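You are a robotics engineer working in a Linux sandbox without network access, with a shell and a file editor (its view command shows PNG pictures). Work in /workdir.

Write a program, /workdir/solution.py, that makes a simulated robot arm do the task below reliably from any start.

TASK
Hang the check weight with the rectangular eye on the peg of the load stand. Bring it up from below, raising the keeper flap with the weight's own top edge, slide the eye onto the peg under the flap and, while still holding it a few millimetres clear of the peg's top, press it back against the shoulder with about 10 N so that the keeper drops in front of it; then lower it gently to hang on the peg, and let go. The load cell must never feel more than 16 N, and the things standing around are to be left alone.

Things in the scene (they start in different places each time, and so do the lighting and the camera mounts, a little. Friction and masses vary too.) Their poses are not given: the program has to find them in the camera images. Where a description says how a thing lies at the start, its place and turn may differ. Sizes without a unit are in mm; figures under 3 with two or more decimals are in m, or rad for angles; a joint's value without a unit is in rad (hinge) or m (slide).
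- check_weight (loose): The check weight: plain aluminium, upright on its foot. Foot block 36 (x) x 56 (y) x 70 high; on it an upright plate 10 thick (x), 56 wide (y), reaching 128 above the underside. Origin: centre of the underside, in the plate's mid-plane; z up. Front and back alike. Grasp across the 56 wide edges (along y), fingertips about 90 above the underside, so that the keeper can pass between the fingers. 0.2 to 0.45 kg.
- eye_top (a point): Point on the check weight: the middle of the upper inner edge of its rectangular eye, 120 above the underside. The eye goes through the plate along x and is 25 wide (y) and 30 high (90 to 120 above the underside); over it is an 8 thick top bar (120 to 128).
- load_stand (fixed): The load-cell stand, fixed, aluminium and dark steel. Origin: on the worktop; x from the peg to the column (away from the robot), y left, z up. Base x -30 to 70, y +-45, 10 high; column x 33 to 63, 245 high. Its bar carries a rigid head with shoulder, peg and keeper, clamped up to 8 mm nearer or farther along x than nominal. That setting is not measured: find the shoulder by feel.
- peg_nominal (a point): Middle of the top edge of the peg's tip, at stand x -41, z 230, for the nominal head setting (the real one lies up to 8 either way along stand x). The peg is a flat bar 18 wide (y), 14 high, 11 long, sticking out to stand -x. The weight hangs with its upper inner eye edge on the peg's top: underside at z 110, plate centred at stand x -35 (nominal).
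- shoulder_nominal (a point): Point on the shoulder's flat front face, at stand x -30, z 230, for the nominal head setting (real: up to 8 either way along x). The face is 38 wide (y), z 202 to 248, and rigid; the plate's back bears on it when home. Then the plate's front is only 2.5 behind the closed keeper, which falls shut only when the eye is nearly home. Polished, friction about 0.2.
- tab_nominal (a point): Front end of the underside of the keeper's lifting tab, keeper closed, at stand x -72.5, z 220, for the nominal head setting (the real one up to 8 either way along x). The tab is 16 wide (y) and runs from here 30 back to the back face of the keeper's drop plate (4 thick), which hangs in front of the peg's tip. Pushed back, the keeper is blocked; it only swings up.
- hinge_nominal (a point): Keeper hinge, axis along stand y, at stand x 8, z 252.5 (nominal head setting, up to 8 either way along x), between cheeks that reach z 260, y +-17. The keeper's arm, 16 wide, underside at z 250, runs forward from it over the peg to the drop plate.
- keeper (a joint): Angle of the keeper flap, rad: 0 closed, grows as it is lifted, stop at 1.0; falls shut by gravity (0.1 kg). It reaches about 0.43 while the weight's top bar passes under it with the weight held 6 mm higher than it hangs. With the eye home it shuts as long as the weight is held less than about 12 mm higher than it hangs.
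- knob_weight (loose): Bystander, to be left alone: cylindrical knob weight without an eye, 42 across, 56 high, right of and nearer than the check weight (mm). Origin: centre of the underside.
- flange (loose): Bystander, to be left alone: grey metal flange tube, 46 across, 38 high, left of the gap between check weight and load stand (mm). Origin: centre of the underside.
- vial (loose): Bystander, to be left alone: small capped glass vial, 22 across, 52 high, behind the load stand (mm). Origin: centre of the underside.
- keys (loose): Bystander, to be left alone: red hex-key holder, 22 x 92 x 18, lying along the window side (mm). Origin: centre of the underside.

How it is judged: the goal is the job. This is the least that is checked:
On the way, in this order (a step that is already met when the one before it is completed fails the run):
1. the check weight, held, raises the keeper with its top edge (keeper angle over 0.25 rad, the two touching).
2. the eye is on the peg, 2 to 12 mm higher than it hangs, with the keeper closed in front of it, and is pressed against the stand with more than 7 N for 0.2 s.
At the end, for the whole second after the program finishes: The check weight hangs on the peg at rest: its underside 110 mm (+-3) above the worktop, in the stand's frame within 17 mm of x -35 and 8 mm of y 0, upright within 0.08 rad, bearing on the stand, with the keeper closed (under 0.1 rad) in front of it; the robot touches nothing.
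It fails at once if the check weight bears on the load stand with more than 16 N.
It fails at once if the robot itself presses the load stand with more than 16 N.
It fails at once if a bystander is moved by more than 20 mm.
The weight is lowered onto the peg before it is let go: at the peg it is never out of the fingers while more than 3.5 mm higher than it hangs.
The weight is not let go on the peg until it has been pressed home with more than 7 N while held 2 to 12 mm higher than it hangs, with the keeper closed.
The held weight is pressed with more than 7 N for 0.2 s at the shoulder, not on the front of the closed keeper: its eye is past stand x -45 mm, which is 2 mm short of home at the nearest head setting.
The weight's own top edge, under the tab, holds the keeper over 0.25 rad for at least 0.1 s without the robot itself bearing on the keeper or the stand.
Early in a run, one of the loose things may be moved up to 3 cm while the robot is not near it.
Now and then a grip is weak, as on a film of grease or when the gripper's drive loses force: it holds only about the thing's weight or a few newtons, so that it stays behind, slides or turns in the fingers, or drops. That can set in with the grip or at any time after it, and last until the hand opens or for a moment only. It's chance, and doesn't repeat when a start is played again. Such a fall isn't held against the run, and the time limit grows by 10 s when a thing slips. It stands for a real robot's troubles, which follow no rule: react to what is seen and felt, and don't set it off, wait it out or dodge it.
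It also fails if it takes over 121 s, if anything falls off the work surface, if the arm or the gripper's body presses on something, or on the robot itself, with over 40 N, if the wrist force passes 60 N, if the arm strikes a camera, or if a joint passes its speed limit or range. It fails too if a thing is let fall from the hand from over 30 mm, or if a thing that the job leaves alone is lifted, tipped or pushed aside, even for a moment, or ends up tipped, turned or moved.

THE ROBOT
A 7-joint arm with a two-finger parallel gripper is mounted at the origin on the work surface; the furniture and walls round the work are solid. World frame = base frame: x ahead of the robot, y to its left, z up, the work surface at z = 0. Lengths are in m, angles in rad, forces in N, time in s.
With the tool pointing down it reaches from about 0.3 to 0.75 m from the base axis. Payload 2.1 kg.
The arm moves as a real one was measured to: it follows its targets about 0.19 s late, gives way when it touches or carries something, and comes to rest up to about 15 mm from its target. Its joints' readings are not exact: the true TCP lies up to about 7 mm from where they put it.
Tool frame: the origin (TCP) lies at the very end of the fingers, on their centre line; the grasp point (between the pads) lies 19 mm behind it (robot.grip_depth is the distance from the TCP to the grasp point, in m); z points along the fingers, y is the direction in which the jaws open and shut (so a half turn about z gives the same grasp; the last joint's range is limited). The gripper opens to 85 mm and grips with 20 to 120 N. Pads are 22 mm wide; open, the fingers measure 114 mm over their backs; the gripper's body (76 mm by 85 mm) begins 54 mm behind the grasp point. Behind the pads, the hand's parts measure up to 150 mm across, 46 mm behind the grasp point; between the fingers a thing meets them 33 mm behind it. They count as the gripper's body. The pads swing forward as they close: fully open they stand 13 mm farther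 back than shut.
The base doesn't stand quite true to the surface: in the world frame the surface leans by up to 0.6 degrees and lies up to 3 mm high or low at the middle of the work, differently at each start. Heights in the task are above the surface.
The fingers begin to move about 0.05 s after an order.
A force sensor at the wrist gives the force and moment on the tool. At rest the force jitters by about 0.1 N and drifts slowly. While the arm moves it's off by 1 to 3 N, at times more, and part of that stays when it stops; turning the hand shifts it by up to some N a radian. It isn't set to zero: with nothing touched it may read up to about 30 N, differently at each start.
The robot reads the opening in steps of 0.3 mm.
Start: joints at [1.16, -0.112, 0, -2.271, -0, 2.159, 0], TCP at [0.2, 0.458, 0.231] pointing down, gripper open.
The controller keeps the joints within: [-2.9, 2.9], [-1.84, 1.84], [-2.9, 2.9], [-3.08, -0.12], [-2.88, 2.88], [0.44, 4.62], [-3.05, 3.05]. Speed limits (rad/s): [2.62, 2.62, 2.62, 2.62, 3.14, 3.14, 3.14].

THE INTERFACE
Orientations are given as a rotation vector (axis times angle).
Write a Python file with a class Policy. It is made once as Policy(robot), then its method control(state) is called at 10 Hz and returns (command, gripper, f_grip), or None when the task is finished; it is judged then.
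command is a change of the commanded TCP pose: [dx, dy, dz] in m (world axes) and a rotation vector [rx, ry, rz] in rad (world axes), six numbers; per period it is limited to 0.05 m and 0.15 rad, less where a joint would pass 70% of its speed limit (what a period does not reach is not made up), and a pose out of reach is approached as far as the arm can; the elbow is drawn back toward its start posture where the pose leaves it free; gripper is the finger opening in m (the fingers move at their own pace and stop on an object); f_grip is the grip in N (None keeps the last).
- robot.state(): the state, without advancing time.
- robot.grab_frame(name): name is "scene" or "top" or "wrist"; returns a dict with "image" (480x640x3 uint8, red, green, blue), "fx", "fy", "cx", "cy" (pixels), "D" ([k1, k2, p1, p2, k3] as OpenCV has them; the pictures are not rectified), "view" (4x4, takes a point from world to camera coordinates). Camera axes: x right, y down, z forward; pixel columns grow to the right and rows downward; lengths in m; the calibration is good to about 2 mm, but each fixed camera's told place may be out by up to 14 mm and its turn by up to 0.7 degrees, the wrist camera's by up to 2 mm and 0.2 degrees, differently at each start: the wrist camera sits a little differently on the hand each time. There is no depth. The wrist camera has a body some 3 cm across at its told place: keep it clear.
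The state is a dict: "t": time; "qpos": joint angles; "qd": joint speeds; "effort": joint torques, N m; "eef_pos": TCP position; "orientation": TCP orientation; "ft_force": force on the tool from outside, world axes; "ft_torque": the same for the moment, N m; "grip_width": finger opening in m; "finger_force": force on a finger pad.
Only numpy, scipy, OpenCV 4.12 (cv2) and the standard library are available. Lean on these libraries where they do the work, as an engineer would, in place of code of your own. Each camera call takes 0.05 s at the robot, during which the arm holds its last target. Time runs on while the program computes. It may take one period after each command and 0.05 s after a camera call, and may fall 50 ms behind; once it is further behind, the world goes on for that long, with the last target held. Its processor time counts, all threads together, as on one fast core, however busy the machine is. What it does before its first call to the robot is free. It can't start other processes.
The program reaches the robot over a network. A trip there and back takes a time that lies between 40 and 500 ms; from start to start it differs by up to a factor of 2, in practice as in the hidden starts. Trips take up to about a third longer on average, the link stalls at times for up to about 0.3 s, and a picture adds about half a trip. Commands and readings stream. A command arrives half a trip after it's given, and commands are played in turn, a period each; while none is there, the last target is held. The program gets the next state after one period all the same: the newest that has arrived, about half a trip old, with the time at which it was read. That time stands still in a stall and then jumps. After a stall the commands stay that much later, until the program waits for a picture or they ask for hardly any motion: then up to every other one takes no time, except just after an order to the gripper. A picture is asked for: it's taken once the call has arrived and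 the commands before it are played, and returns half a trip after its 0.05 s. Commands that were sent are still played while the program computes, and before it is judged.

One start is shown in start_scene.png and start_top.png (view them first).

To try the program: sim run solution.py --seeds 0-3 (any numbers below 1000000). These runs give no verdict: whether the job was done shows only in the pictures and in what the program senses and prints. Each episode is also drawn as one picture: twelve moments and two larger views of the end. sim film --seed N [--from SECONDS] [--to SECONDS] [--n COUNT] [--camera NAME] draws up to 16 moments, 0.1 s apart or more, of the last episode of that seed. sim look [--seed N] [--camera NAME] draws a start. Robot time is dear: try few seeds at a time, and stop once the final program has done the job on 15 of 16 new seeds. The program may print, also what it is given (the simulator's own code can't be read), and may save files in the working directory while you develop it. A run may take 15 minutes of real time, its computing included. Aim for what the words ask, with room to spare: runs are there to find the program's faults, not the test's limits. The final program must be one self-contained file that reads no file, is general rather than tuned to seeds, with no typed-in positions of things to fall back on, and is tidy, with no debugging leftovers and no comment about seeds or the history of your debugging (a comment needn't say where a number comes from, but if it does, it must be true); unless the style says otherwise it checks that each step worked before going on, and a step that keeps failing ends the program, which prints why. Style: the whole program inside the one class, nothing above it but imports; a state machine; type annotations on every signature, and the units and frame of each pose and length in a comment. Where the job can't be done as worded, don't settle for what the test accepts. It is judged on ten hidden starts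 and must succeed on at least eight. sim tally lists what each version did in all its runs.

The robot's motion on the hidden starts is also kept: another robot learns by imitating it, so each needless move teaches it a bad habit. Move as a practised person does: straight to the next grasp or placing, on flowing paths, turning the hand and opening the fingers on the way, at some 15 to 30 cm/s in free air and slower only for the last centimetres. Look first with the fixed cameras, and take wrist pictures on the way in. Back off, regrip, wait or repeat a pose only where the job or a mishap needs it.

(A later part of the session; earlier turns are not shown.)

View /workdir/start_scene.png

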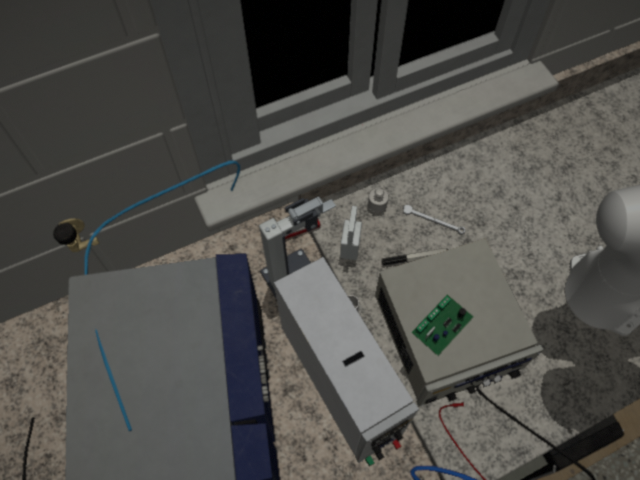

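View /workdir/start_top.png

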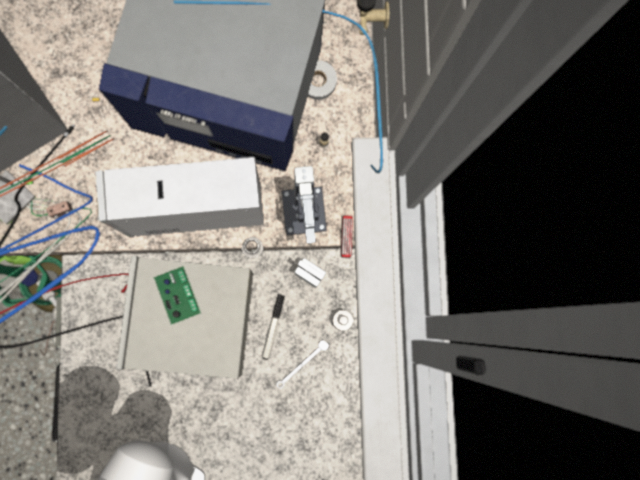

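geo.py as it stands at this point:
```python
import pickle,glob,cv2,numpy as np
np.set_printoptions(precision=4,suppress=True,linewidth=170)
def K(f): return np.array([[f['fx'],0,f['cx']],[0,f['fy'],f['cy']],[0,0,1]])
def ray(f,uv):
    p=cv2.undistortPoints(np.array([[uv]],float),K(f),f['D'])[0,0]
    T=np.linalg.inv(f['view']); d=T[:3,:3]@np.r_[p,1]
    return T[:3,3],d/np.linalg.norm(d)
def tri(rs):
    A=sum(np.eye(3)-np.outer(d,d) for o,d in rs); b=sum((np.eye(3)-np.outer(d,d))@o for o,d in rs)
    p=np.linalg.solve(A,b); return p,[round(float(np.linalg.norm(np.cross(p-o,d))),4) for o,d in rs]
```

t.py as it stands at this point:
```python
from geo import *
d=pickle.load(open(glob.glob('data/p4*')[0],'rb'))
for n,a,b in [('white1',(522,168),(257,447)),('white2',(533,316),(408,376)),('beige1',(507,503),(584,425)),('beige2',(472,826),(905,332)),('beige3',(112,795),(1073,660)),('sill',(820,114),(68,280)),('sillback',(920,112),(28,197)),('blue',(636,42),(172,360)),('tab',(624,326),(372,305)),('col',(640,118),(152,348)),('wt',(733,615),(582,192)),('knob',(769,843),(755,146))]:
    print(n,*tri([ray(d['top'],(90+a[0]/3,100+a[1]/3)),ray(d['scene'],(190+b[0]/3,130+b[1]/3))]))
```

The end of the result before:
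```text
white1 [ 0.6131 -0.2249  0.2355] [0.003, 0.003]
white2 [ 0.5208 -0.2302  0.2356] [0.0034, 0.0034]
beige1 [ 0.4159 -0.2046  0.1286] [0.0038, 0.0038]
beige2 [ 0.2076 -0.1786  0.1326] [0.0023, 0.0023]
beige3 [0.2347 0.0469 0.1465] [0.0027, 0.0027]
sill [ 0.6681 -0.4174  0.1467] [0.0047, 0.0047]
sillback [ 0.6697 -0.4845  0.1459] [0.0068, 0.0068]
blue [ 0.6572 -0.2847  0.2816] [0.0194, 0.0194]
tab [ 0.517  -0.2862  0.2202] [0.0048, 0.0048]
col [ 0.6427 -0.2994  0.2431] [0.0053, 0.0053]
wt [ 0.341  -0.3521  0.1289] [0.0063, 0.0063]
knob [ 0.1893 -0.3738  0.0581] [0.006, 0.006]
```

```bash
cd /workdir; cat > probe2.py <<'E'
import numpy as np, pickle
from scipy.spatial.transform import Rotation as R
def ori(yaw,tilt): return R.from_euler('z',yaw)*R.from_euler('y',-tilt)*R.from_euler('x',np.pi)
class Policy:
    def __init__(s, robot):
        s.r=robot; s.g=s.run(); s.log=[]; s.fr=[]
    def control(s, st):
        s.st=st
        c=next(s.g,None)
        s.log.append((st,s.p.copy(),s.R.as_rotvec()))
        if c is None: pickle.dump((s.log,s.fr),open('data/e1.pkl','wb')); return None
        return c,0.085,40
    def move(s,p,Rr,T,hold=0):
        p0,R0=s.p.copy(),s.R; n=int(T*10); rv=(Rr*R0.inv()).as_rotvec()
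        for i in range(1,n+1):
            u=i/n;u=u*u*(3-2*u)
            q=p0+(np.array(p)-p0)*u; Q=R.from_rotvec(rv*u)*R0
            c=np.r_[q-s.p,(Q*s.R.inv()).as_rotvec()]; s.p,s.R=q,Q
            yield c
        for i in range(hold): yield np.zeros(6)
    def pic(s,n='wrist'):
        f=s.r.grab_frame(n); f['st']=s.r.state(); f['k']=len(s.log); s.fr.append(f)
    def run(s):
        s.p=s.st['eef_pos'].copy(); s.R=R.from_rotvec(s.st['orientation'])
        yield from s.move([.40,-.29,.32],ori(-.08,.25),3.5); s.pic()
        yield from s.move(s.p,s.R,.8); s.pic()
        yield from s.move([.50,-.285,.31],ori(-.08,.436),1,8); s.pic()
        yield from s.move([.47,-.285,.22],ori(-.08,.436),1,8); s.pic()
        for d in ([.01,0,0],[-.01,0,0],[0,-.01,0],[0,.01,0],[0,0,.01],[0,0,-.01]):
            yield from s.move(s.p+d,s.R,1.2,6)
        yield from s.move([.50,-.28,.31],ori(-.6,.436),1,0)
        yield from s.move([.56,-.28,.30],ori(-1.3,.436),1,8); s.pic()
        yield from s.move([.32,-.33,.22],ori(-.84,.436),2,0)
        yield from s.move([.325,-.335,.165],ori(-.84,.436),.7,8); s.pic()
E
sim run probe2.py --seeds 4; cat > t.py <<'E'
from geo import *
from scipy.spatial.transform import Rotation as R
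log,fr=pickle.load(open('data/e1.pkl','rb'))
I=[f['image'][::-1,::-1,::-1] for f in fr]
cv2.imwrite('pics/a.png',np.vstack([np.hstack(I[:3]),np.hstack(I[3:])]))
for k,(st,p,r) in enumerate(log):
    if k%2==0: print(k,round(st['t'],2),(p*1e3).round(1),((st['eef_pos']-p)*1e3).round(1),((R.from_rotvec(st['orientation'])*R.from_rotvec(r).inv()).as_rotvec()*1e3).round(0),st['ft_force'].round(1))
for f in fr:
    st=f['st'];T=np.eye(4);T[:3,:3]=R.from_rotvec(st['orientation']).as_matrix();T[:3,3]=st['eef_pos']
    print(f['k'],st['t'],np.linalg.inv(f['view']@T)[:3].ravel(),f.keys())
E
python3 t.py; python3 -c "import matplotlib"
```

View /workdir/pics/a.png

```text
seed 4: ran (29.18 s)
  peaks (forces smoothed over 0.04 s; joint_speed as a share of its limit): {'wrist_N': 0.91, 'joint_speed': 0.53}
seed 4 drawn, picture: /workdir/pics/film_11_4.png
1 run
0 0.0 [199.9 456.1 229.6] [-0.5  1.8 -0.2] [-0.  1.  3.] [-8.5 -0.7 -2.6]
2 0.07 [203.6 442.3 231.3] [-4.2 15.5 -1.9] [-3.  5. 26.] [-8.4 -0.8 -2.5]
4 0.27 [210.6 416.5 234.4] [-11.1  41.4  -5. ] [-8. 13. 68.] [-8.4 -0.7 -2.6]
6 0.47 [220.3 380.1 238.8] [-20.1  76.2 -10.5] [-17.  26. 126.] [-8.6  0.2 -2.6]
8 0.65 [232.4 335.  244.3] [-27.8 111.4 -18. ] [-29.  44. 181.] [-8.5  0.  -2.6]
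10 0.87 [246.4 282.7 250.6] [-32.  136.2 -21.3] [-35.  60. 218.] [-7.8  0.9 -2.9]
12 1.07 [261.9 225.  257.6] [-34.9 156.6 -22.2] [-38.  66. 250.] [-8.   0.7 -1.4]
14 1.27 [278.4 163.5 265. ] [-35.6 170.3 -23. ] [-35.  65. 272.] [-8.6  0.4 -2.7]
16 1.45 [295.4 100.  272.7] [-38.8 186.1 -24.7] [-38.  72. 301.] [-7.5  0.4 -3.4]
18 1.67 [312.6  36.  280.5] [-38.4 184.7 -23.4] [-39.  73. 292.] [-9.5  0.7 -2.2]
20 1.88 [329.4 -26.7 288.1] [-38.5 181.1 -22.1] [-36.  71. 280.] [-8.   0.9 -3.4]
22 2.07 [345.4 -86.5 295.3] [-39.  178.3 -21.2] [-30.  65. 277.] [-8.3  1.3 -1.7]
24 2.25 [ 360.2 -141.7  302. ] [-41.1 177.3 -21.7] [-24.  57. 278.] [-9.2  0.2 -2.6]
26 2.47 [ 373.4 -190.6  308. ] [-45.5 162.7 -22.6] [-18.  57. 254.] [-8.6  0.5 -2.8]
28 2.67 [ 384.3 -231.6  312.9] [-44.1 144.6 -17. ] [ -6.  38. 222.] [-8.7  1.2 -2. ]
30 2.87 [ 392.7 -262.9  316.7] [-39.5 122.9 -13.9] [-12.  28. 189.] [-9.1  1.2 -3.7]
32 3.07 [ 398.1 -283.   319.1] [-32.2  94.4 -11.5] [-16.  24. 144.] [-8.6  1.2 -3.8]
34 3.27 [ 400. -290.  320.] [-22.4  61.   -7.9] [-8. 18. 88.] [-7.6  1.5 -2.8]
36 3.92 [ 400. -290.  320.] [-6.1  3.3 -4.6] [ 4. 17. -5.] [-8.5  2.  -3.3]
38 3.97 [ 400. -290.  320.] [-5.9  3.3 -4.6] [ 4. 17. -5.] [-8.5  2.  -3.2]
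40 4.33 [ 400. -290.  320.] [-5.3  4.1 -3.9] [ 4. 16. -5.] [-8.4  2.2 -3.1]
42 4.54 [ 400. -290.  320.] [-5.4  4.2 -3.2] [ 5. 15. -5.] [-8.5  2.1 -3.2]
44 5.28 [ 410.4 -289.5  319. ] [-16.2   3.5  -2.2] [ 6. 37. -5.] [-8.5  2.1 -2.9]
46 5.49 [ 435.2 -288.2  316.5] [-41.    2.2   0.1] [ 9. 83. -5.] [-8.4  2.2 -2.9]
48 5.68 [ 464.8 -286.8  313.5] [-69.    0.9   3.6] [ 14. 133.  -5.] [-8.6  2.1 -2.8]
50 5.88 [ 489.6 -285.5  311. ] [-80.9   1.    6.7] [ 17. 148.  -5.] [-9.5  1.5 -3. ]
52 6.09 [ 500. -285.  310.] [-65.4   3.4   4.5] [ 16. 116.  -4.] [-8.6  2.4 -3.3]
54 6.28 [ 500. -285.  310.] [-38.9   4.4   0.2] [12. 69. -5.] [-9.3  1.9 -3.4]
56 6.48 [ 500. -285.  310.] [-17.2   4.4  -3.9] [ 8. 34. -5.] [-8.7  2.  -3.6]
58 6.68 [ 500. -285.  310.] [-7.1  5.1 -6.1] [ 7. 23. -3.] [-8.4  2.  -3.6]
60 6.89 [ 500. -285.  310.] [-5.8  5.  -5.2] [ 7. 21. -3.] [-8.4  2.1 -3.3]
62 7.57 [ 496.9 -285.   300.6] [-2.7  4.1  5.6] [ 5. 17. -4.] [-8.4  2.1 -3.4]
64 7.76 [ 489.4 -285.   278.3] [ 4.7  4.1 27.9] [ 5. 17. -4.] [-8.3  2.  -3.6]
66 7.96 [ 480.6 -285.   251.7] [13.6  4.  53.9] [ 6. 18. -3.] [-8.6  2.6 -3.3]
68 8.17 [ 473.1 -285.   229.4] [19.6  2.7 66.9] [ 8. 17. -2.] [-8.3  1.3 -2.6]
70 8.36 [ 470. -285.  220.] [16.7  2.1 54.3] [ 9. 18. -2.] [-8.6  2.7 -3.2]
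72 8.54 [ 470. -285.  220.] [ 9.1  2.7 29.8] [11. 18. -1.] [-9.6  2.1 -3.8]
74 8.76 [ 470. -285.  220.] [0.9 3.5 5.8] [13. 19. -0.] [-8.7  2.4 -4.3]
76 8.96 [ 470. -285.  220.] [-2.4  3.3 -3. ] [13. 21. -0.] [-8.5  2.  -3.6]
78 9.17 [ 470. -285.  220.] [-2.3  3.2 -2.8] [12. 20. -0.] [-8.7  2.  -3.1]
80 9.83 [ 470.7 -285.   220. ] [-2.8  3.1 -2.1] [11. 18. -0.] [-8.5  1.9 -3.3]
82 10.03 [ 472.6 -285.   220. ] [-4.7  3.1 -2.1] [11. 18. -0.] [-8.5  1.9 -3.4]
84 10.22 [ 475. -285.  220.] [-7.   3.1 -2.1] [11. 18. -0.] [-8.6  2.  -3.2]
86 10.43 [ 477.4 -285.   220. ] [-9.1  3.6 -1.9] [11. 17. -0.] [-8.8  1.9 -3.3]
88 10.63 [ 479.3 -285.   220. ] [-10.2   4.6  -1.8] [12. 17.  0.] [-8.9  1.9 -3.4]
90 10.83 [ 480. -285.  220.] [-10.2   5.8  -2.2] [12. 17.  1.] [-8.6  1.9 -3.4]
92 11.01 [ 480. -285.  220.] [-9.1  6.4 -2.6] [12. 17.  1.] [-8.8  2.3 -3.3]
94 11.22 [ 480. -285.  220.] [-7.2  6.3 -2.7] [11. 17.  1.] [-8.8  2.1 -3.2]
96 11.43 [ 480. -285.  220.] [-6.4  6.1 -2.8] [11. 17.  1.] [-8.8  2.2 -3.4]
98 11.62 [ 479.3 -285.   220. ] [-5.6  6.  -2.8] [11. 17. -0.] [-8.7  2.2 -3.4]
100 11.82 [ 477.4 -285.   220. ] [-3.7  5.9 -2.8] [11. 17. -0.] [-8.8  2.2 -3.3]
102 12.03 [ 475. -285.  220.] [-1.3  5.8 -2.7] [11. 17. -1.] [-8.6  2.1 -3.4]
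104 12.23 [ 472.6 -285.   220. ] [ 0.8  5.4 -2.7] [10. 17. -1.] [-8.6  2.3 -3.6]
106 12.43 [ 470.7 -285.   220. ] [ 2.1  4.3 -2.6] [ 9. 16. -1.] [-8.7  2.3 -3.4]
108 12.63 [ 470. -285.  220.] [ 2.   2.9 -2.5] [ 8. 16. -2.] [-8.5  2.3 -3.3]
110 12.83 [ 470. -285.  220.] [ 1.3  1.7 -2.5] [ 7. 16. -2.] [-8.5  2.1 -3.5]
112 13.03 [ 470. -285.  220.] [ 0.6  0.9 -2.7] [ 7. 16. -2.] [-8.6  2.2 -3.3]
114 13.23 [ 470. -285.  220.] [ 0.2  0.8 -3.1] [ 7. 17. -2.] [-8.6  2.2 -3.3]
116 13.43 [ 470.  -285.7  220. ] [ 0.2  1.6 -3.1] [ 7. 16. -2.] [-8.6  2.3 -3.3]
118 13.63 [ 470.  -287.6  220. ] [ 0.3  3.5 -3. ] [ 7. 16. -2.] [-8.6  2.2 -3.3]
120 13.83 [ 470. -290.  220.] [ 0.2  5.8 -3. ] [ 7. 16. -2.] [-8.6  2.3 -3.3]
122 14.03 [ 470.  -292.4  220. ] [-0.1  7.6 -3. ] [ 6. 16. -2.] [-8.7  2.3 -3.3]
124 14.22 [ 470.  -294.3  220. ] [-0.9  8.1 -2.9] [ 6. 15. -3.] [-8.6  2.2 -3.4]
126 14.43 [ 470. -295.  220.] [-2.   7.  -2.9] [ 5. 14. -3.] [-8.5  2.  -3.3]
128 14.62 [ 470. -295.  220.] [-3.   5.2 -2.9] [ 4. 13. -3.] [-8.6  2.2 -3.2]
130 14.83 [ 470. -295.  220.] [-3.9  3.9 -2.8] [ 3. 13. -4.] [-8.6  2.  -3.4]
132 15.01 [ 470. -295.  220.] [-4.1  3.4 -2.8] [ 3. 13. -4.] [-8.6  2.  -3.4]
134 15.23 [ 470.  -294.3  220. ] [-4.   2.8 -2.8] [ 3. 12. -4.] [-8.5  2.  -3.4]
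136 15.43 [ 470.  -292.4  220. ] [-4.   1.  -2.7] [ 3. 12. -4.] [-8.5  2.1 -3.4]
138 15.62 [ 470. -290.  220.] [-4.  -1.4 -2.7] [ 3. 12. -4.] [-8.5  2.  -3.5]
140 15.82 [ 470.  -287.6  220. ] [-3.6 -3.3 -2.7] [ 3. 12. -3.] [-8.7  2.  -3.4]
142 16.02 [ 470.  -285.7  220. ] [-2.8 -3.8 -2.7] [ 2. 13.  0.] [-8.8  1.9 -3.6]
144 16.23 [ 470. -285.  220.] [-1.7 -2.9 -2.6] [ 2. 13.  4.] [-9.   2.1 -3.5]
146 16.43 [ 470. -285.  220.] [-0.7 -1.2 -2.6] [ 1. 13.  7.] [-8.9  1.9 -3.4]
148 16.62 [ 470. -285.  220.] [-0.1 -0.1 -2.7] [ 1. 13. 10.] [-8.3  1.9 -3.4]
150 16.82 [ 470. -285.  220.] [ 0.   0.4 -2.9] [ 1. 14. 11.] [-8.7  2.  -3.4]
152 17.02 [ 470.  -285.   220.7] [-0.1  0.4 -3.6] [ 1. 14. 11.] [-8.8  2.  -3.4]
154 17.23 [ 470.  -285.   222.6] [-0.1  0.3 -5.5] [ 1. 14. 11.] [-8.7  2.  -3.5]
156 17.43 [ 470. -285.  225.] [-0.1  0.3 -7.9] [ 1. 14. 11.] [-8.8  2.  -3.5]
158 17.63 [ 470.  -285.   227.4] [ -0.1   0.3 -10.3] [ 1. 14. 10.] [-8.7  2.  -3.4]
160 17.82 [ 470.  -285.   229.3] [ -0.1   0.2 -12.1] [ 1. 14. 10.] [-8.6  2.  -3.4]
162 18.03 [ 470. -285.  230.] [ -0.1   0.1 -12.3] [ 0. 13. 10.] [-8.7  2.  -3.4]
164 18.23 [ 470. -285.  230.] [  0.2  -0.2 -10.3] [-2. 10. 10.] [-8.4  1.8 -3.6]
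166 18.43 [ 470. -285.  230.] [ 0.6 -0.4 -8.1] [-4.  7. 10.] [-8.7  1.9 -3.5]
168 18.63 [ 470. -285.  230.] [ 0.7 -0.5 -7.4] [-4.  5. 10.] [-8.6  1.9 -3.5]
170 18.82 [ 470.  -285.   229.3] [ 0.7 -0.5 -6.6] [-4.  5. 10.] [-8.6  1.9 -3.6]
172 19.02 [ 470.  -285.   227.4] [ 0.7 -0.5 -4.8] [-4.  5. 10.] [-8.6  2.  -3.5]
174 19.23 [ 470. -285.  225.] [ 0.7 -0.5 -2.4] [-4.  5. 10.] [-8.6  2.  -3.6]
176 19.43 [ 470.  -285.   222.6] [ 0.7 -0.5  0. ] [-4.  5. 10.] [-8.5  1.9 -3.6]
178 19.62 [ 470.  -285.   220.7] [ 0.7 -0.5  1.9] [-4.  5. 10.] [-8.6  1.9 -3.5]
180 19.81 [ 470. -285.  220.] [ 0.6 -0.5  2.5] [-4.  6. 10.] [-8.7  2.1 -3.4]
182 20.02 [ 470. -285.  220.] [-0.4  0.2  1.1] [-3.  8. 10.] [-8.5  2.  -3.6]
184 20.23 [ 470. -285.  220.] [-1.3  0.9 -0.3] [-1. 10. 10.] [-8.5  2.2 -3.4]
186 20.43 [ 470. -285.  220.] [-1.6  1.1 -0.7] [-1. 11. 10.] [-8.6  2.1 -3.5]
188 20.63 [ 473.1 -284.5  229.4] [ -4.7   0.6 -10.1] [-0. 11. 64.] [-8.6  2.1 -3.4]
190 20.82 [ 480.6 -283.2  251.7] [-12.2  -0.7 -32.4] [  0.  11. 193.] [-8.6  2.1 -3.5]
192 21.02 [ 489.4 -281.8  278.3] [-20.9  -1.9 -59.1] [  3.  10. 343.] [-9.2  1.9 -3.5]
194 21.23 [ 496.9 -280.5  300.6] [-24.3  -1.2 -76.9] [ 18.  10. 402.] [-9.   1.9 -4.3]
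196 21.43 [ 500. -280.  310.] [-16.6  -0.8 -64. ] [ 11.   8. 328.] [-8.2  2.2 -3.3]
198 21.63 [ 506.2 -280.   309. ] [-11.2   1.7 -34.3] [  0.  -5. 256.] [-7.8  2.3 -3.5]
200 21.82 [ 521.1 -280.   306.5] [-19.8   4.2 -10.5] [  0.  -9. 320.] [-7.9  3.4 -3.2]
202 22.03 [ 538.9 -280.   303.5] [-34.9   4.    1.6] [  1. -13. 465.] [-7.1  3.5 -3.3]
204 22.23 [ 553.8 -280.   301. ] [-48.3   3.9   4.6] [ -1.  -9. 537.] [-7.8  3.2 -3.9]
206 22.43 [ 560. -280.  300.] [-43.2   7.6   3.6] [ -2.  -1. 439.] [-7.   4.4 -4. ]
208 22.62 [ 560. -280.  300.] [-27.6  10.1   0.4] [ -1.   3. 252.] [-6.4  3.9 -3. ]
210 22.83 [ 560. -280.  300.] [-12.4   6.8  -2.4] [ 2.  1. 88.] [-6.2  2.9 -3.5]
212 23.03 [ 560. -280.  300.] [-2.7  5.2 -5.1] [10. -3. 27.] [-5.4  3.4 -3.3]
214 23.23 [ 560. -280.  300.] [-1.1  4.6 -5.4] [12. -5. 16.] [-6.1  3.3 -3.1]
216 23.9 [ 553.3 -281.4  297.8] [ 5.7  5.6 -2.8] [11. -5.  1.] [-6.   3.1 -3.4]
218 24.08 [ 535.  -285.2  291.7] [23.9  9.4  3.3] [ 11.  -4. -34.] [-6.1  3.1 -3.2]
220 24.29 [ 508.2 -290.8  282.7] [50.4 14.3 12.2] [ 11.  -4. -87.] [-6.   3.2 -3.3]
222 24.48 [ 475.5 -297.6  271.8] [78.7 17.5 20.4] [  11.    4. -152.] [-4.8  3.4 -3.9]
224 24.7 [ 440. -305.  260.] [96.7 16.4 23.1] [   4.   17. -187.] [-5.   4.  -3.7]
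226 24.88 [ 404.5 -312.4  248.2] [107.5  15.6  26.5] [  -5.   22. -205.] [-5.8  2.6 -3.5]
228 25.1 [ 371.8 -319.2  237.3] [103.6  14.9  25.7] [  -5.   25. -198.] [-5.5  2.3 -3.2]
230 25.3 [ 345.  -324.8  228.3] [93.1 12.8 23. ] [  -3.   28. -183.] [-6.3  3.9 -4.1]
232 25.48 [ 326.7 -328.6  222.2] [78.2 10.3 18.6] [  -0.   30. -159.] [-7.5  3.1 -4.4]
234 25.68 [ 320. -330.  220.] [51.3  5.7 10.1] [   3.   31. -110.] [-6.9  3.2 -3.9]
236 25.9 [ 321.  -331.   209.1] [21.1  2.4 11.8] [  6.  31. -56.] [-7.   2.8 -3. ]
238 26.1 [ 323.  -333.   186.6] [ 2.4  3.  29.3] [  8.  29. -24.] [-7.5  2.9 -3.2]
240 26.28 [ 324.7 -334.7  168. ] [-4.   5.4 46.2] [  7.  26. -11.] [-7.2  3.2 -3.5]
242 26.5 [ 325. -335.  165.] [-4.4  7.5 41.2] [ 4. 13. -6.] [-7.9  3.3 -2.6]
244 26.69 [ 325. -335.  165.] [-4.3  7.1 21.6] [ 7.  7. -6.] [-6.4  3.1 -3.3]
246 26.9 [ 325. -335.  165.] [-3.5  5.7  1.5] [12. 12. -4.] [-7.4  3.3 -3.6]
248 27.1 [ 325. -335.  165.] [-3.5  5.6 -4.5] [13. 17. -3.] [-7.1  3.3 -3.6]
250 27.3 [ 325. -335.  165.] [-3.2  5.5 -4.1] [13. 16. -5.] [-7.   3.3 -3.2]
35 3.8333 [-0.0132  0.9556  0.2942 -0.0776 -0.9999 -0.0126 -0.004  -0.0289 -0.0001 -0.2943  0.9557 -0.1444] dict_keys(['image', 'fx', 'fy', 'cx', 'cy', 'D', 'view', 'st', 'k'])
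43 5.1833 [-0.0007  0.9561  0.293  -0.0746 -1.     -0.0007 -0.0003 -0.0213 -0.0001 -0.293   0.9561 -0.1435] dict_keys(['image', 'fx', 'fy', 'cx', 'cy', 'D', 'view', 'st', 'k'])
61 7.4667 [-0.0006  0.9565  0.2918 -0.0746 -1.     -0.0006 -0.0001 -0.0212  0.0001 -0.2918  0.9565 -0.1433] dict_keys(['image', 'fx', 'fy', 'cx', 'cy', 'D', 'view', 'st', 'k'])
79 9.7333 [-0.0007  0.9565  0.2919 -0.0746 -1.     -0.0007 -0.     -0.0213  0.0002 -0.2919  0.9565 -0.1433] dict_keys(['image', 'fx', 'fy', 'cx', 'cy', 'D', 'view', 'st', 'k'])
215 23.7917 [-0.0006  0.9564  0.2921 -0.0745 -1.     -0.0007  0.0001 -0.0212  0.0003 -0.2921  0.9564 -0.1434] dict_keys(['image', 'fx', 'fy', 'cx', 'cy', 'D', 'view', 'st', 'k'])
250 27.7333 [-0.0007  0.9564  0.2922 -0.0747 -1.     -0.0008  0.0003 -0.0212  0.0005 -0.2922  0.9564 -0.1433] dict_keys(['image', 'fx', 'fy', 'cx', 'cy', 'D', 'view', 'st', 'k'])
Traceback (most recent call last):
  File "<string>", line 1, in <module>
    import matplotlib
ModuleNotFoundError: No module named 'matplotlib'
```

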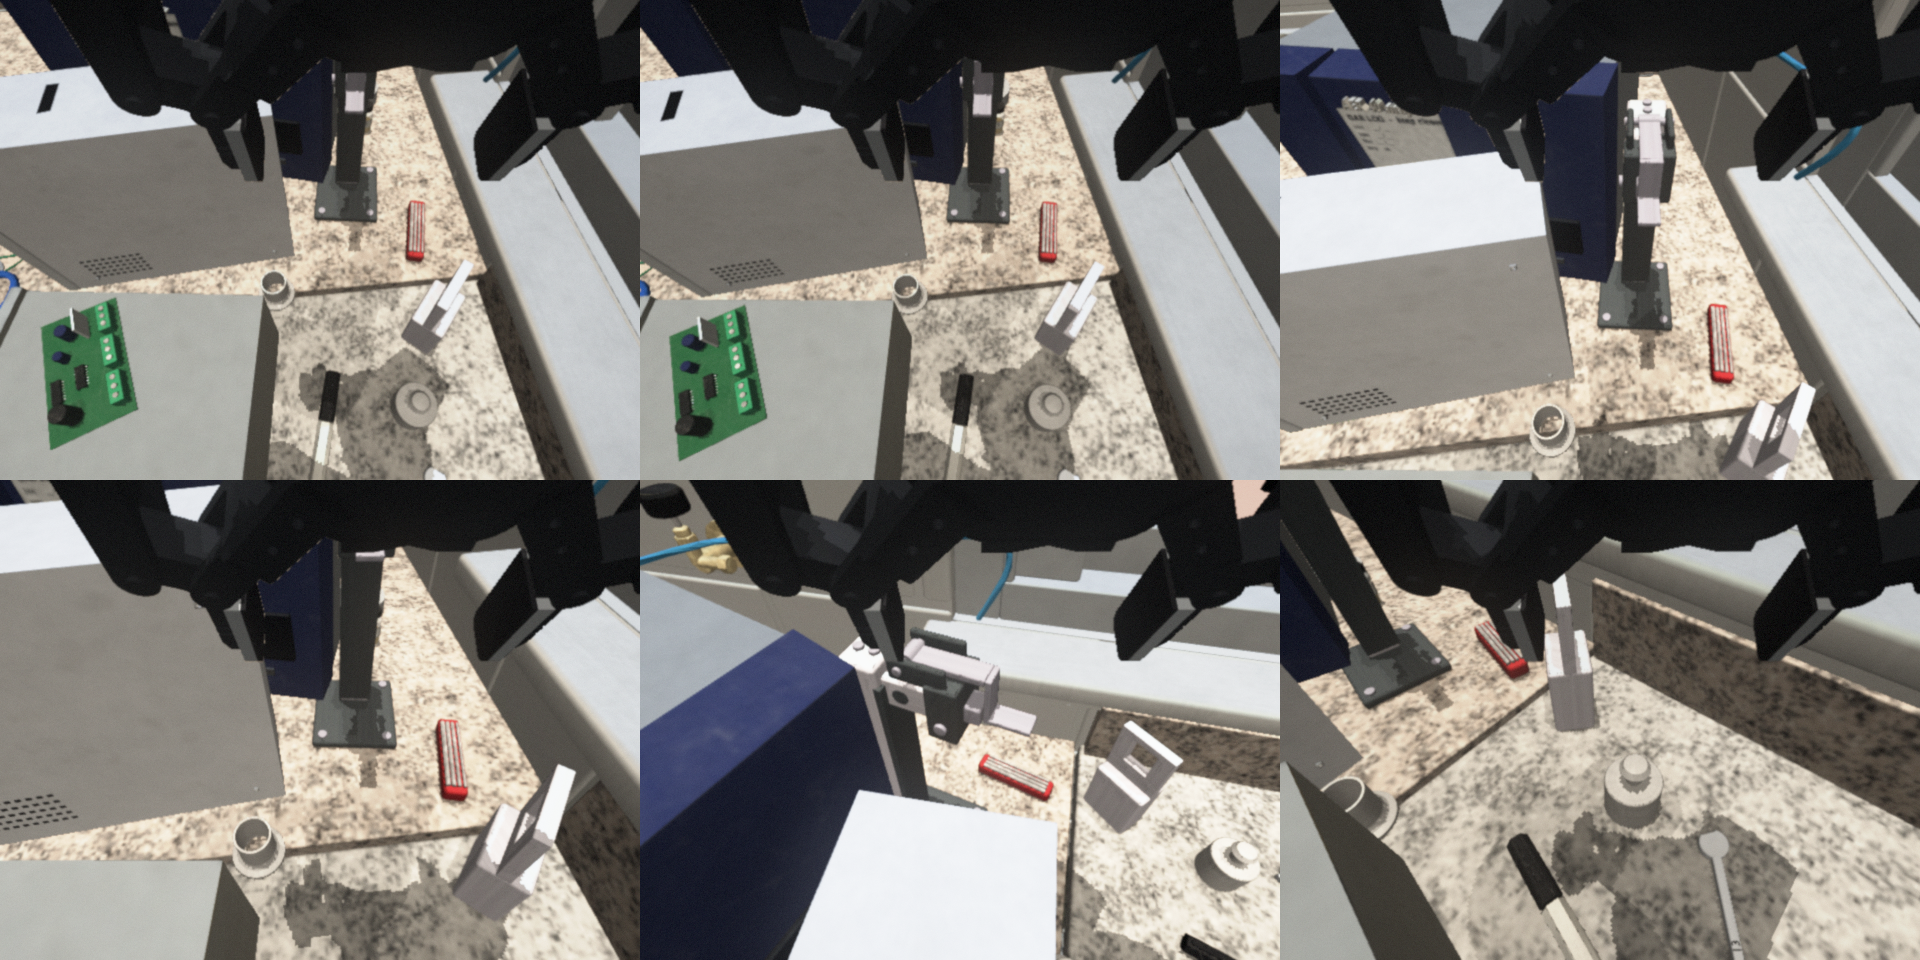

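```bash
cd /workdir; cat > t.py <<'E'
from geo import *
log,fr=pickle.load(open('data/e1.pkl','rb'))
I=[f['image'][::-1,::-1,::-1] for f in fr]
z=lambda a:cv2.resize(((a/255.)**.7*255).astype('uint8'),None,fx=4,fy=4,interpolation=cv2.INTER_CUBIC)
cv2.imwrite('pics/a.png',np.hstack([z(I[2][85:340,300:420]),z(I[4][125:380,190:410]),z(I[3][40:295,300:420])]))
E
python3 t.py
```

View /workdir/pics/a.png

View /workdir/pics/film_11_4.png

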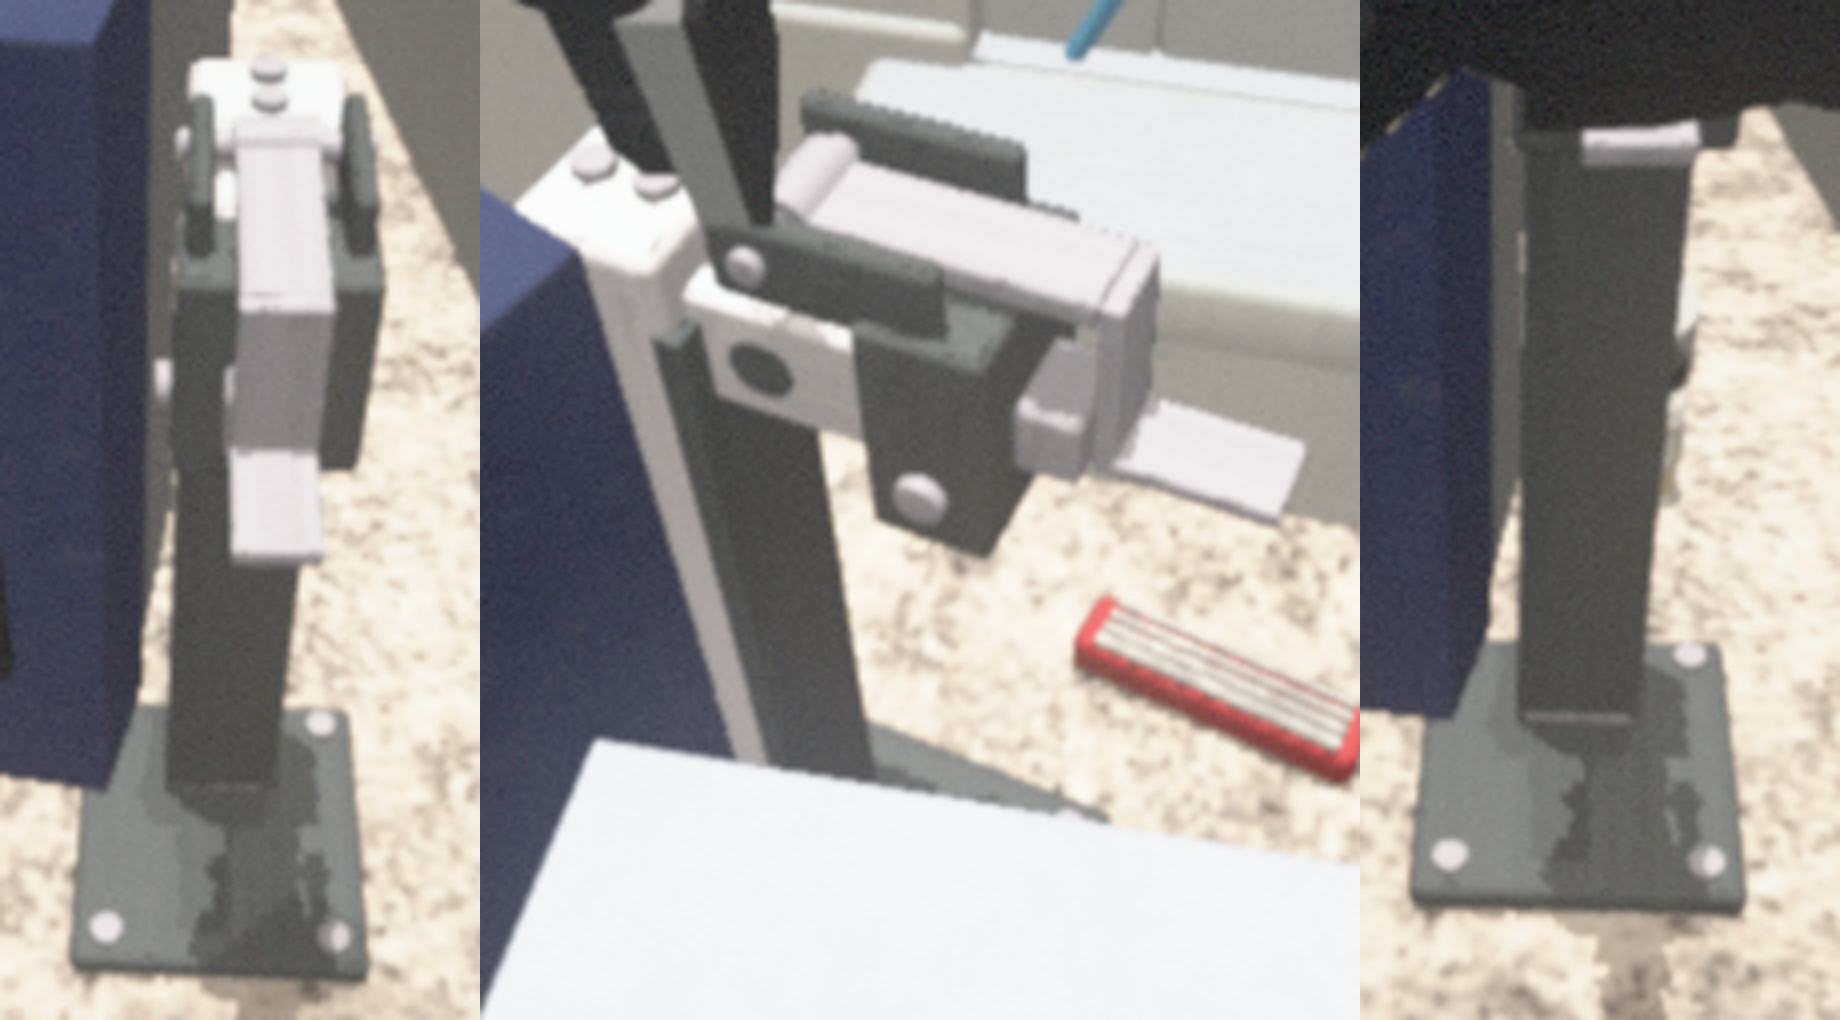

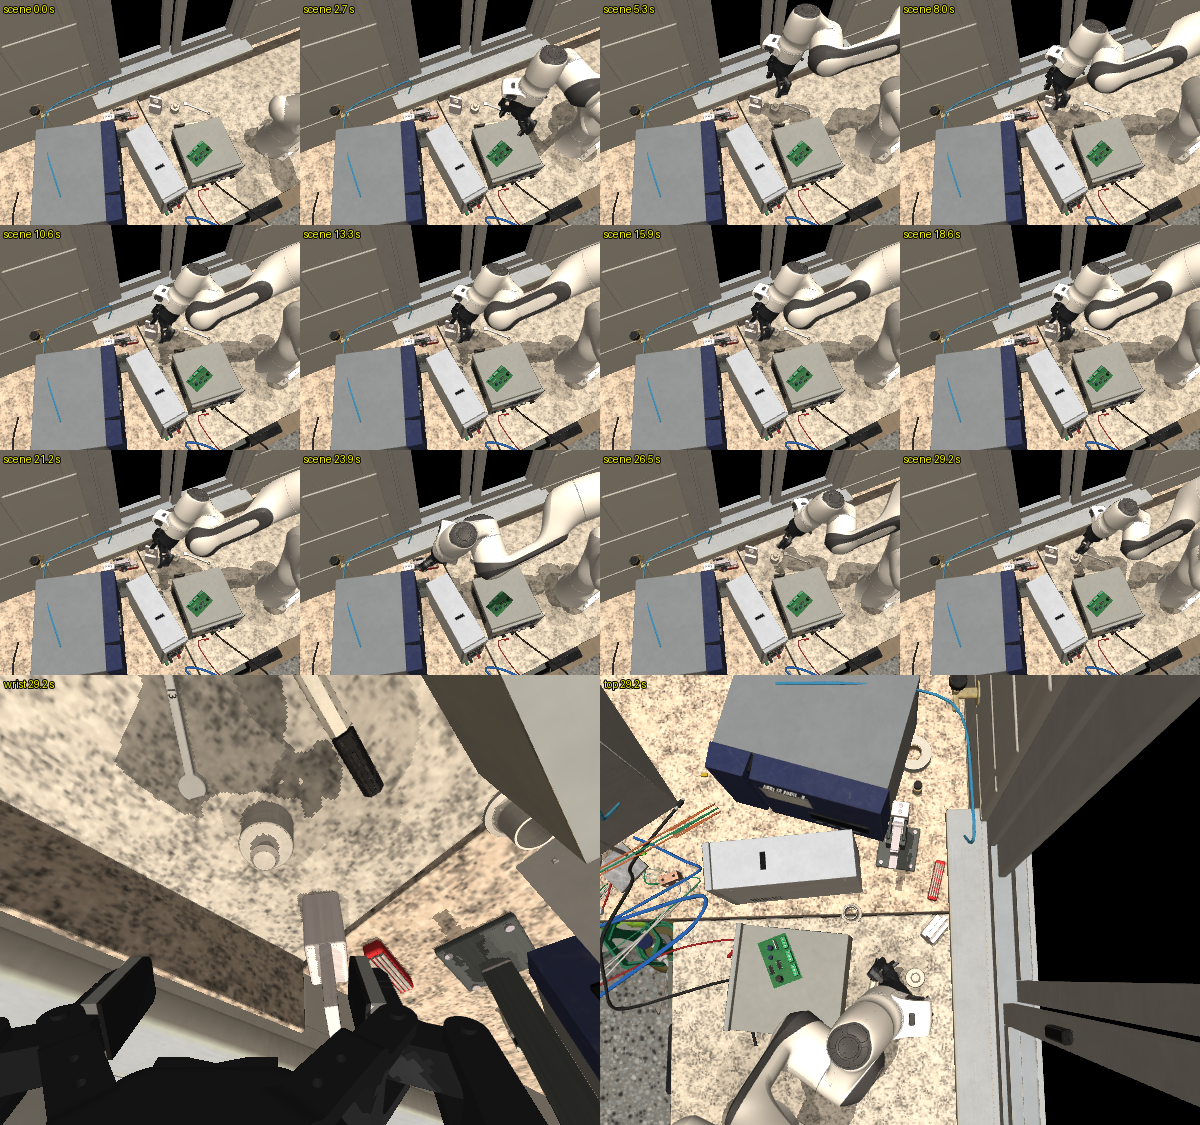

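```bash
cd /workdir; cat >> geo.py <<'E'
from scipy.spatial.transform import Rotation as R
DH=[(0,.333,0),(0,0,-1),(0,.316,1),(.0825,0,1),(-.0825,.384,-1),(0,0,1),(.088,.107,1)]
def fk(q):
    T=np.eye(4);out=[]
    for (a,d,al),th in zip(DH,q):
        A=np.eye(4);A[:3,:3]=R.from_euler('XZ',[al*np.pi/2,th]).as_matrix();A[:3,3]=np.array([a,0,0])+A[:3,2]*d
        T=T@A;out.append(T)
    return out
def jac(q,p):
    return np.array([np.r_[np.cross(T[:3,2],p-T[:3,3]),T[:3,2]] for T in fk(q)]).T
E
cat > t.py <<'E'
from geo import *
d=pickle.load(open(glob.glob('data/p4*')[0],'rb'))
for n,a,b in [('step',(943,150),(66,160)),('step2',(958,226),(142,72)),('step3',(975,226),(140,66)),('s4',(1000,322),(226,32))]:
    print(n,*tri([ray(d['top'],(90+a[0]/3,100+a[1]/3)),ray(d['scene'],(190+b[0]/3,130+b[1]/3))]))
log,fr=pickle.load(open('data/e1.pkl','rb'))
for k in (0,60,215):
    st=log[k][0];print(np.linalg.inv(fk(st['qpos'])[-1])@np.r_[st['eef_pos'],1])
q0=log[80][0]['qpos'];e0=log[80][0]['effort'];print(q0);J=jac(q0,log[80][0]['eef_pos']);print(np.linalg.pinv(J).T[:3]);print(np.linalg.svd(J)[2][-1])
for k in range(78,188,3):
    st,p,r=log[k];print(k,((p-log[79][1])*1e3).round(0),((st['qpos']-q0)*1e3).round(1),(st['effort']-e0).round(2))
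E
python3 t.py
```

```text
step [ 0.6402 -0.4968  0.1536] [0.0052, 0.0052]
step2 [ 0.5781 -0.4969  0.2131] [0.0072, 0.0072]
step3 [ 0.578  -0.5078  0.2061] [0.0057, 0.0057]
s4 [ 0.5178 -0.5225  0.1904] [0.0042, 0.0042]
[ 0.     -0.      0.1734  1.    ]
[ 0.     -0.      0.1734  1.    ]
[-0.     -0.      0.1734  1.    ]
[-0.3409 -0.1538 -0.2451 -2.4873  0.3826  2.6724 -0.8209]
[[ 0.6828  2.4778  0.5183  2.5637  0.5486 -0.0018  0.7872]
 [ 0.3285 -1.6557  1.3946 -2.0308 -1.1571  0.9292  2.5194]
 [-0.7807 -1.873   0.4304  0.7941 -2.5322 -2.4266  2.3047]]
[ 0.6791 -0.0296 -0.6855 -0.0144 -0.2101  0.0389  0.149 ]
78 [-0.  0.  0.] [ 27.2  -0.  -27.7   0.   -8.5   0.    5.9] [-0.01  0.07  0.11  0.05  0.03  0.07 -0.01]
81 [1. 0. 0.] [-0.3 -0.   0.3  0.   0.   0.  -0. ] [ 0.   -0.   -0.02 -0.03  0.   -0.    0.  ]
84 [5. 0. 0.] [-2.6 -0.   2.9  0.   1.   0.  -0.5] [-0.01  0.05  0.03  0.07 -0.01 -0.01 -0.  ]
87 [8. 0. 0.] [-12.4  -0.   14.8  -0.    5.   -0.   -1.5] [ 0.04  0.25 -0.03  0.44  0.    0.02  0.  ]
90 [10.  0.  0.] [-21.9   1.4  28.8   0.    9.3   1.   -1.5] [-0.03  0.22 -0.14  1.15  0.    0.07  0.03]
93 [10.  0.  0.] [-30.4   6.8  41.2   3.9  13.1   2.3  -1.5] [-0.04 -0.08 -0.27  1.16  0.01  0.08  0.05]
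96 [10.  0.  0.] [-39.8  11.9  52.3   8.7  16.    2.3  -1.5] [-0.03 -0.37 -0.33  1.15  0.01  0.03  0.01]
99 [8. 0. 0.] [-48.9  12.5  61.4   9.   18.    2.3  -1.8] [ 0.01 -0.38 -0.33  1.18 -0.01  0.01 -0.02]
102 [5. 0. 0.] [-57.   12.5  69.6   9.   20.2   2.3  -3.2] [-0.04 -0.42 -0.39  1.08 -0.   -0.01 -0.01]
105 [1. 0. 0.] [-65.2  12.5  75.9   9.   22.3   2.3  -6.6] [-0.04 -0.64 -0.43  0.65 -0.01 -0.12  0.02]
108 [-0.  0.  0.] [-73.4  12.5  80.1   9.   24.3   2.3 -11.8] [-0.   -0.95 -0.38  0.05  0.   -0.23 -0.01]
111 [-0.  0.  0.] [-80.6  12.6  83.5   8.9  26.2   2.3 -16.7] [ 0.02 -1.21 -0.39 -0.33 -0.01 -0.32 -0.  ]
114 [-0.  0.  0.] [-86.   12.6  87.5   7.8  27.7   2.3 -19.3] [ 0.04 -1.36 -0.4  -0.26  0.   -0.29 -0.01]
117 [-0. -2.  0.] [-89.8  12.6  91.6   7.7  28.8   2.3 -20. ] [ 0.   -1.33 -0.45 -0.29 -0.01 -0.3  -0.  ]
120 [-0. -5.  0.] [-93.8  12.5  95.5   7.7  30.1   2.3 -21.1] [-0.04 -1.32 -0.48 -0.24  0.   -0.33 -0.02]
123 [-0. -8.  0.] [-98.   12.5  96.7   7.7  32.6   2.3 -25.9] [-0.06 -1.15 -0.52  0.04 -0.01 -0.38 -0.01]
126 [ -0. -10.   0.] [-103.6   12.6   96.7    7.7   36.3    2.3  -34.3] [-0.02 -0.93 -0.53  0.45  0.01 -0.42 -0.01]
129 [ -0. -10.   0.] [-109.2   12.6   96.7    7.7   39.8    2.3  -42.5] [ 0.05 -0.73 -0.43  0.78 -0.03 -0.5  -0.01]
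132 [ -0. -10.   0.] [-113.2   12.5   98.5    7.7   41.7    2.3  -46.2] [ 0.02 -0.69 -0.43  0.82 -0.02 -0.51 -0.01]
135 [-0. -8.  0.] [-117.3   12.5  103.     7.7   42.9    2.3  -46.8] [-0.02 -0.7  -0.52  0.82 -0.01 -0.52 -0.02]
138 [-0. -5.  0.] [-120.7   12.6  106.5    7.7   43.7    2.3  -47.3] [ 0.   -0.72 -0.46  0.8  -0.01 -0.53  0.  ]
141 [-0. -2.  0.] [-123.4   12.6  112.     7.7   44.1    2.3  -47.3] [ 0.02 -0.89 -0.5   0.44  0.   -0.51  0.11]
144 [-0.  0.  0.] [-124.3   12.6  118.2    7.7   44.2    2.3  -47.3] [-0.03 -1.1  -0.59  0.01 -0.01 -0.47  0.26]
147 [-0.  0.  0.] [-124.5   12.6  123.5    7.7   44.2    2.3  -47.3] [-0.05 -1.28 -0.62 -0.31 -0.02 -0.42  0.4 ]
150 [-0.  0.  0.] [-124.7   12.6  125.6    7.1   44.2    2.3  -47.3] [-0.04 -1.37 -0.62 -0.3  -0.02 -0.39  0.4 ]
153 [-0.  0.  2.] [-125.3   12.5  126.     7.1   44.2    2.3  -47.3] [-0.   -1.36 -0.57 -0.29 -0.03 -0.41  0.41]
156 [-0.  0.  5.] [-125.7   12.6  126.4    7.1   44.2    2.3  -47.3] [-0.03 -1.47 -0.6  -0.21 -0.05 -0.43  0.41]
159 [-0.  0.  8.] [-127.    12.6  127.6    7.1   44.2    2.3  -47.3] [-0.03 -2.14 -0.61  0.31 -0.28 -0.47  0.47]
162 [-0.  0. 10.] [-129.    11.6  129.4    7.1   44.2    2.3  -47.3] [-0.02 -2.64 -0.61  0.87 -0.57 -0.6   0.53]
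165 [-0.  0. 10.] [-130.5    5.5  130.7    7.1   44.2    2.3  -47.3] [-0.01 -2.24 -0.58  0.82 -0.79 -0.87  0.61]
168 [-0.  0. 10.] [-130.9    2.5  131.1    7.1   44.2    2.3  -47.3] [-0.01 -2.2  -0.61  0.87 -0.83 -0.92  0.63]
171 [-0.  0.  8.] [-130.9    2.5  131.1    7.1   44.2    2.3  -47.3] [ 0.01 -2.19 -0.6   0.88 -0.84 -0.92  0.64]
174 [-0.  0.  5.] [-130.9    2.5  131.1    7.1   44.2    2.3  -47.3] [ 0.02 -2.11 -0.62  0.79 -0.79 -0.91  0.63]
177 [-0.  0.  2.] [-130.9    2.5  131.1    7.1   44.2    2.3  -47.3] [ 0.09 -1.48 -0.69  0.27 -0.6  -0.85  0.58]
180 [-0.  0.  0.] [-130.9    2.5  131.1    6.8   44.2    2.3  -47.3] [ 0.2  -0.72 -0.75 -0.28 -0.33 -0.76  0.49]
183 [-0.  0.  0.] [-130.9    2.5  131.1    2.6   44.2    2.3  -47.3] [ 0.28 -0.39 -0.78 -0.16 -0.09 -0.51  0.44]
186 [-0.  0.  0.] [-130.9    2.7  131.1    0.7   44.2    2.3  -47.3] [ 0.26 -0.32 -0.77 -0.22 -0.04 -0.49  0.42]
```

```bash
cd /workdir; cat > t.py <<'E'
from geo import *
log,fr=pickle.load(open('data/e1.pkl','rb'))
Kq=np.diag([40,30,50,25,35,25,10.]);Kx=np.diag([400]*3+[15.]*3);Dq=np.diag([4,6,5,5,3,2,1.]);Dx=np.diag([37]*3+[2.]*3)
ks=[f['k'] for f in fr]
for lag in (3.5,4,4.5):
  X=[];V=[]
  for k in range(6,len(log)):
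    if any(0<=k-j<5 for j in ks): continue
    st=log[k][0]; i=int(np.floor(k-lag));w=k-lag-i
    e=sum(ww*np.r_[log[j][1]-st['eef_pos'],(R.from_rotvec(log[j][2])*R.from_rotvec(st['orientation']).inv()).as_rotvec()] for j,ww in((i,1-w),(i+1,w)))
    J=jac(st['qpos'],st['eef_pos']);Km=Kq+J.T@Kx@J;n=np.linalg.svd(J)[2][-1]
    t=Km@np.linalg.pinv(J)@e-(Dq+J.T@Dx@J)@st['qd']
    t+=Km@n*(st['effort'][0]-t[0])/(Km@n)[0]
    X.append(t);V.append(st['qd'])
  X=np.array(X);V=np.array(V)
  print(lag)
  for j in range(7):
    print(j+1,*[(int(m.sum()),np.percentile(X[m,j],[25,50,75]).round(2)) if m.any() else None for m in ((V[:,j]<-.06),(V[:,j]<-.004)&(V[:,j]>-.06),(V[:,j]>.004)&(V[:,j]<.06),V[:,j]>.06)])
E
python3 t.py
```

```text
3.5
1 (51, array([-0.99, -0.82, -0.45])) (104, array([-0.94, -0.91, -0.88])) (4, array([0.12, 0.21, 0.33])) (5, array([0.43, 0.49, 0.61]))
2 (40, array([-3.04, -2.44, -1.37])) (13, array([-2.66, -2.25, -2.06])) (21, array([-0.91, -0.77,  0.48])) (40, array([-1.15, -0.54,  1.16]))
3 (48, array([-12.01,  -8.35,  -6.29])) (4, array([-5.08, -4.11, -2.63])) (80, array([0.31, 0.61, 0.78])) (32, array([-1.65, -0.46,  1.6 ]))
4 (48, array([-4.73, -3.85, -1.51])) (10, array([-0.12,  0.38,  0.67])) (19, array([2.74, 3.03, 3.55])) (30, array([3.37, 4.49, 6.8 ]))
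5 (36, array([-7.66, -3.89, -3.11])) (3, array([-7.34, -2.61, -1.85])) (60, array([0.82, 0.87, 0.92])) (37, array([0.16, 0.8 , 1.05]))
6 (22, array([-3.55, -0.41, -0.17])) (6, array([-2.34, -0.36, -0.12])) (12, array([1.61, 1.74, 1.81])) (51, array([0.67, 1.53, 2.28]))
7 (53, array([-1.04, -0.47,  0.67])) (43, array([-0.34, -0.33, -0.32])) (7, array([0.51, 0.93, 1.21])) (25, array([1.3 , 2.37, 3.38]))
4
1 (51, array([-0.99, -0.82, -0.45])) (104, array([-0.94, -0.91, -0.88])) (4, array([0.12, 0.21, 0.33])) (5, array([0.43, 0.49, 0.61]))
2 (40, array([-2.26, -1.59, -1.27])) (13, array([-2.54, -2.21, -1.81])) (21, array([-0.91, -0.79,  0.2 ])) (40, array([-0.88, -0.42,  0.72]))
3 (48, array([-6.23, -4.78, -3.29])) (4, array([-3.45, -2.9 , -1.72])) (80, array([0.36, 0.59, 0.78])) (32, array([-1.62, -0.32,  1.5 ]))
4 (48, array([-2.63, -2.13, -0.82])) (10, array([-0.  ,  0.42,  0.67])) (19, array([2.69, 2.84, 3.08])) (30, array([2.99, 3.67, 4.75]))
5 (36, array([-4.57, -2.77, -2.24])) (3, array([-5.21, -1.82, -1.45])) (60, array([0.84, 0.88, 0.91])) (37, array([0.64, 0.8 , 1.06]))
6 (22, array([-2.44, -0.36, -0.06])) (6, array([-1.81, -0.36, -0.24])) (12, array([1.54, 1.72, 1.79])) (51, array([0.9 , 1.46, 2.06]))
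7 (53, array([-0.71, -0.43,  0.28])) (43, array([-0.34, -0.33, -0.32])) (7, array([0.38, 0.6 , 0.71])) (25, array([0.77, 1.56, 2.13]))
4.5
1 (51, array([-0.99, -0.82, -0.45])) (104, array([-0.94, -0.91, -0.88])) (4, array([0.12, 0.21, 0.33])) (5, array([0.43, 0.49, 0.61]))
2 (40, array([-1.87, -1.54, -0.69])) (13, array([-2.52, -2.14, -1.49])) (21, array([-0.91, -0.81, -0.3 ])) (40, array([-1.08, -0.52,  0.11]))
3 (48, array([-2.45, -1.  ,  0.2 ])) (4, array([-1.73, -0.91, -0.44])) (80, array([0.4 , 0.61, 0.78])) (32, array([-1.53, -0.16,  0.77]))
4 (48, array([-1.33, -0.22,  0.33])) (10, array([0.12, 0.5 , 0.69])) (19, array([2.2 , 2.73, 2.92])) (30, array([2.05, 2.54, 2.78]))
5 (36, array([-1.75, -1.56, -1.03])) (3, array([-3.05, -1.13, -1.11])) (60, array([0.84, 0.87, 0.9 ])) (37, array([0.73, 1.01, 1.14]))
6 (22, array([-1.31, -0.39,  0.08])) (6, array([-1.25, -0.36, -0.33])) (12, array([1.53, 1.71, 1.79])) (51, array([1.12, 1.38, 1.78]))
7 (53, array([-0.38, -0.33, -0.28])) (43, array([-0.33, -0.32, -0.32])) (7, array([0.22, 0.28, 0.28])) (25, array([0.44, 0.69, 0.85]))
```

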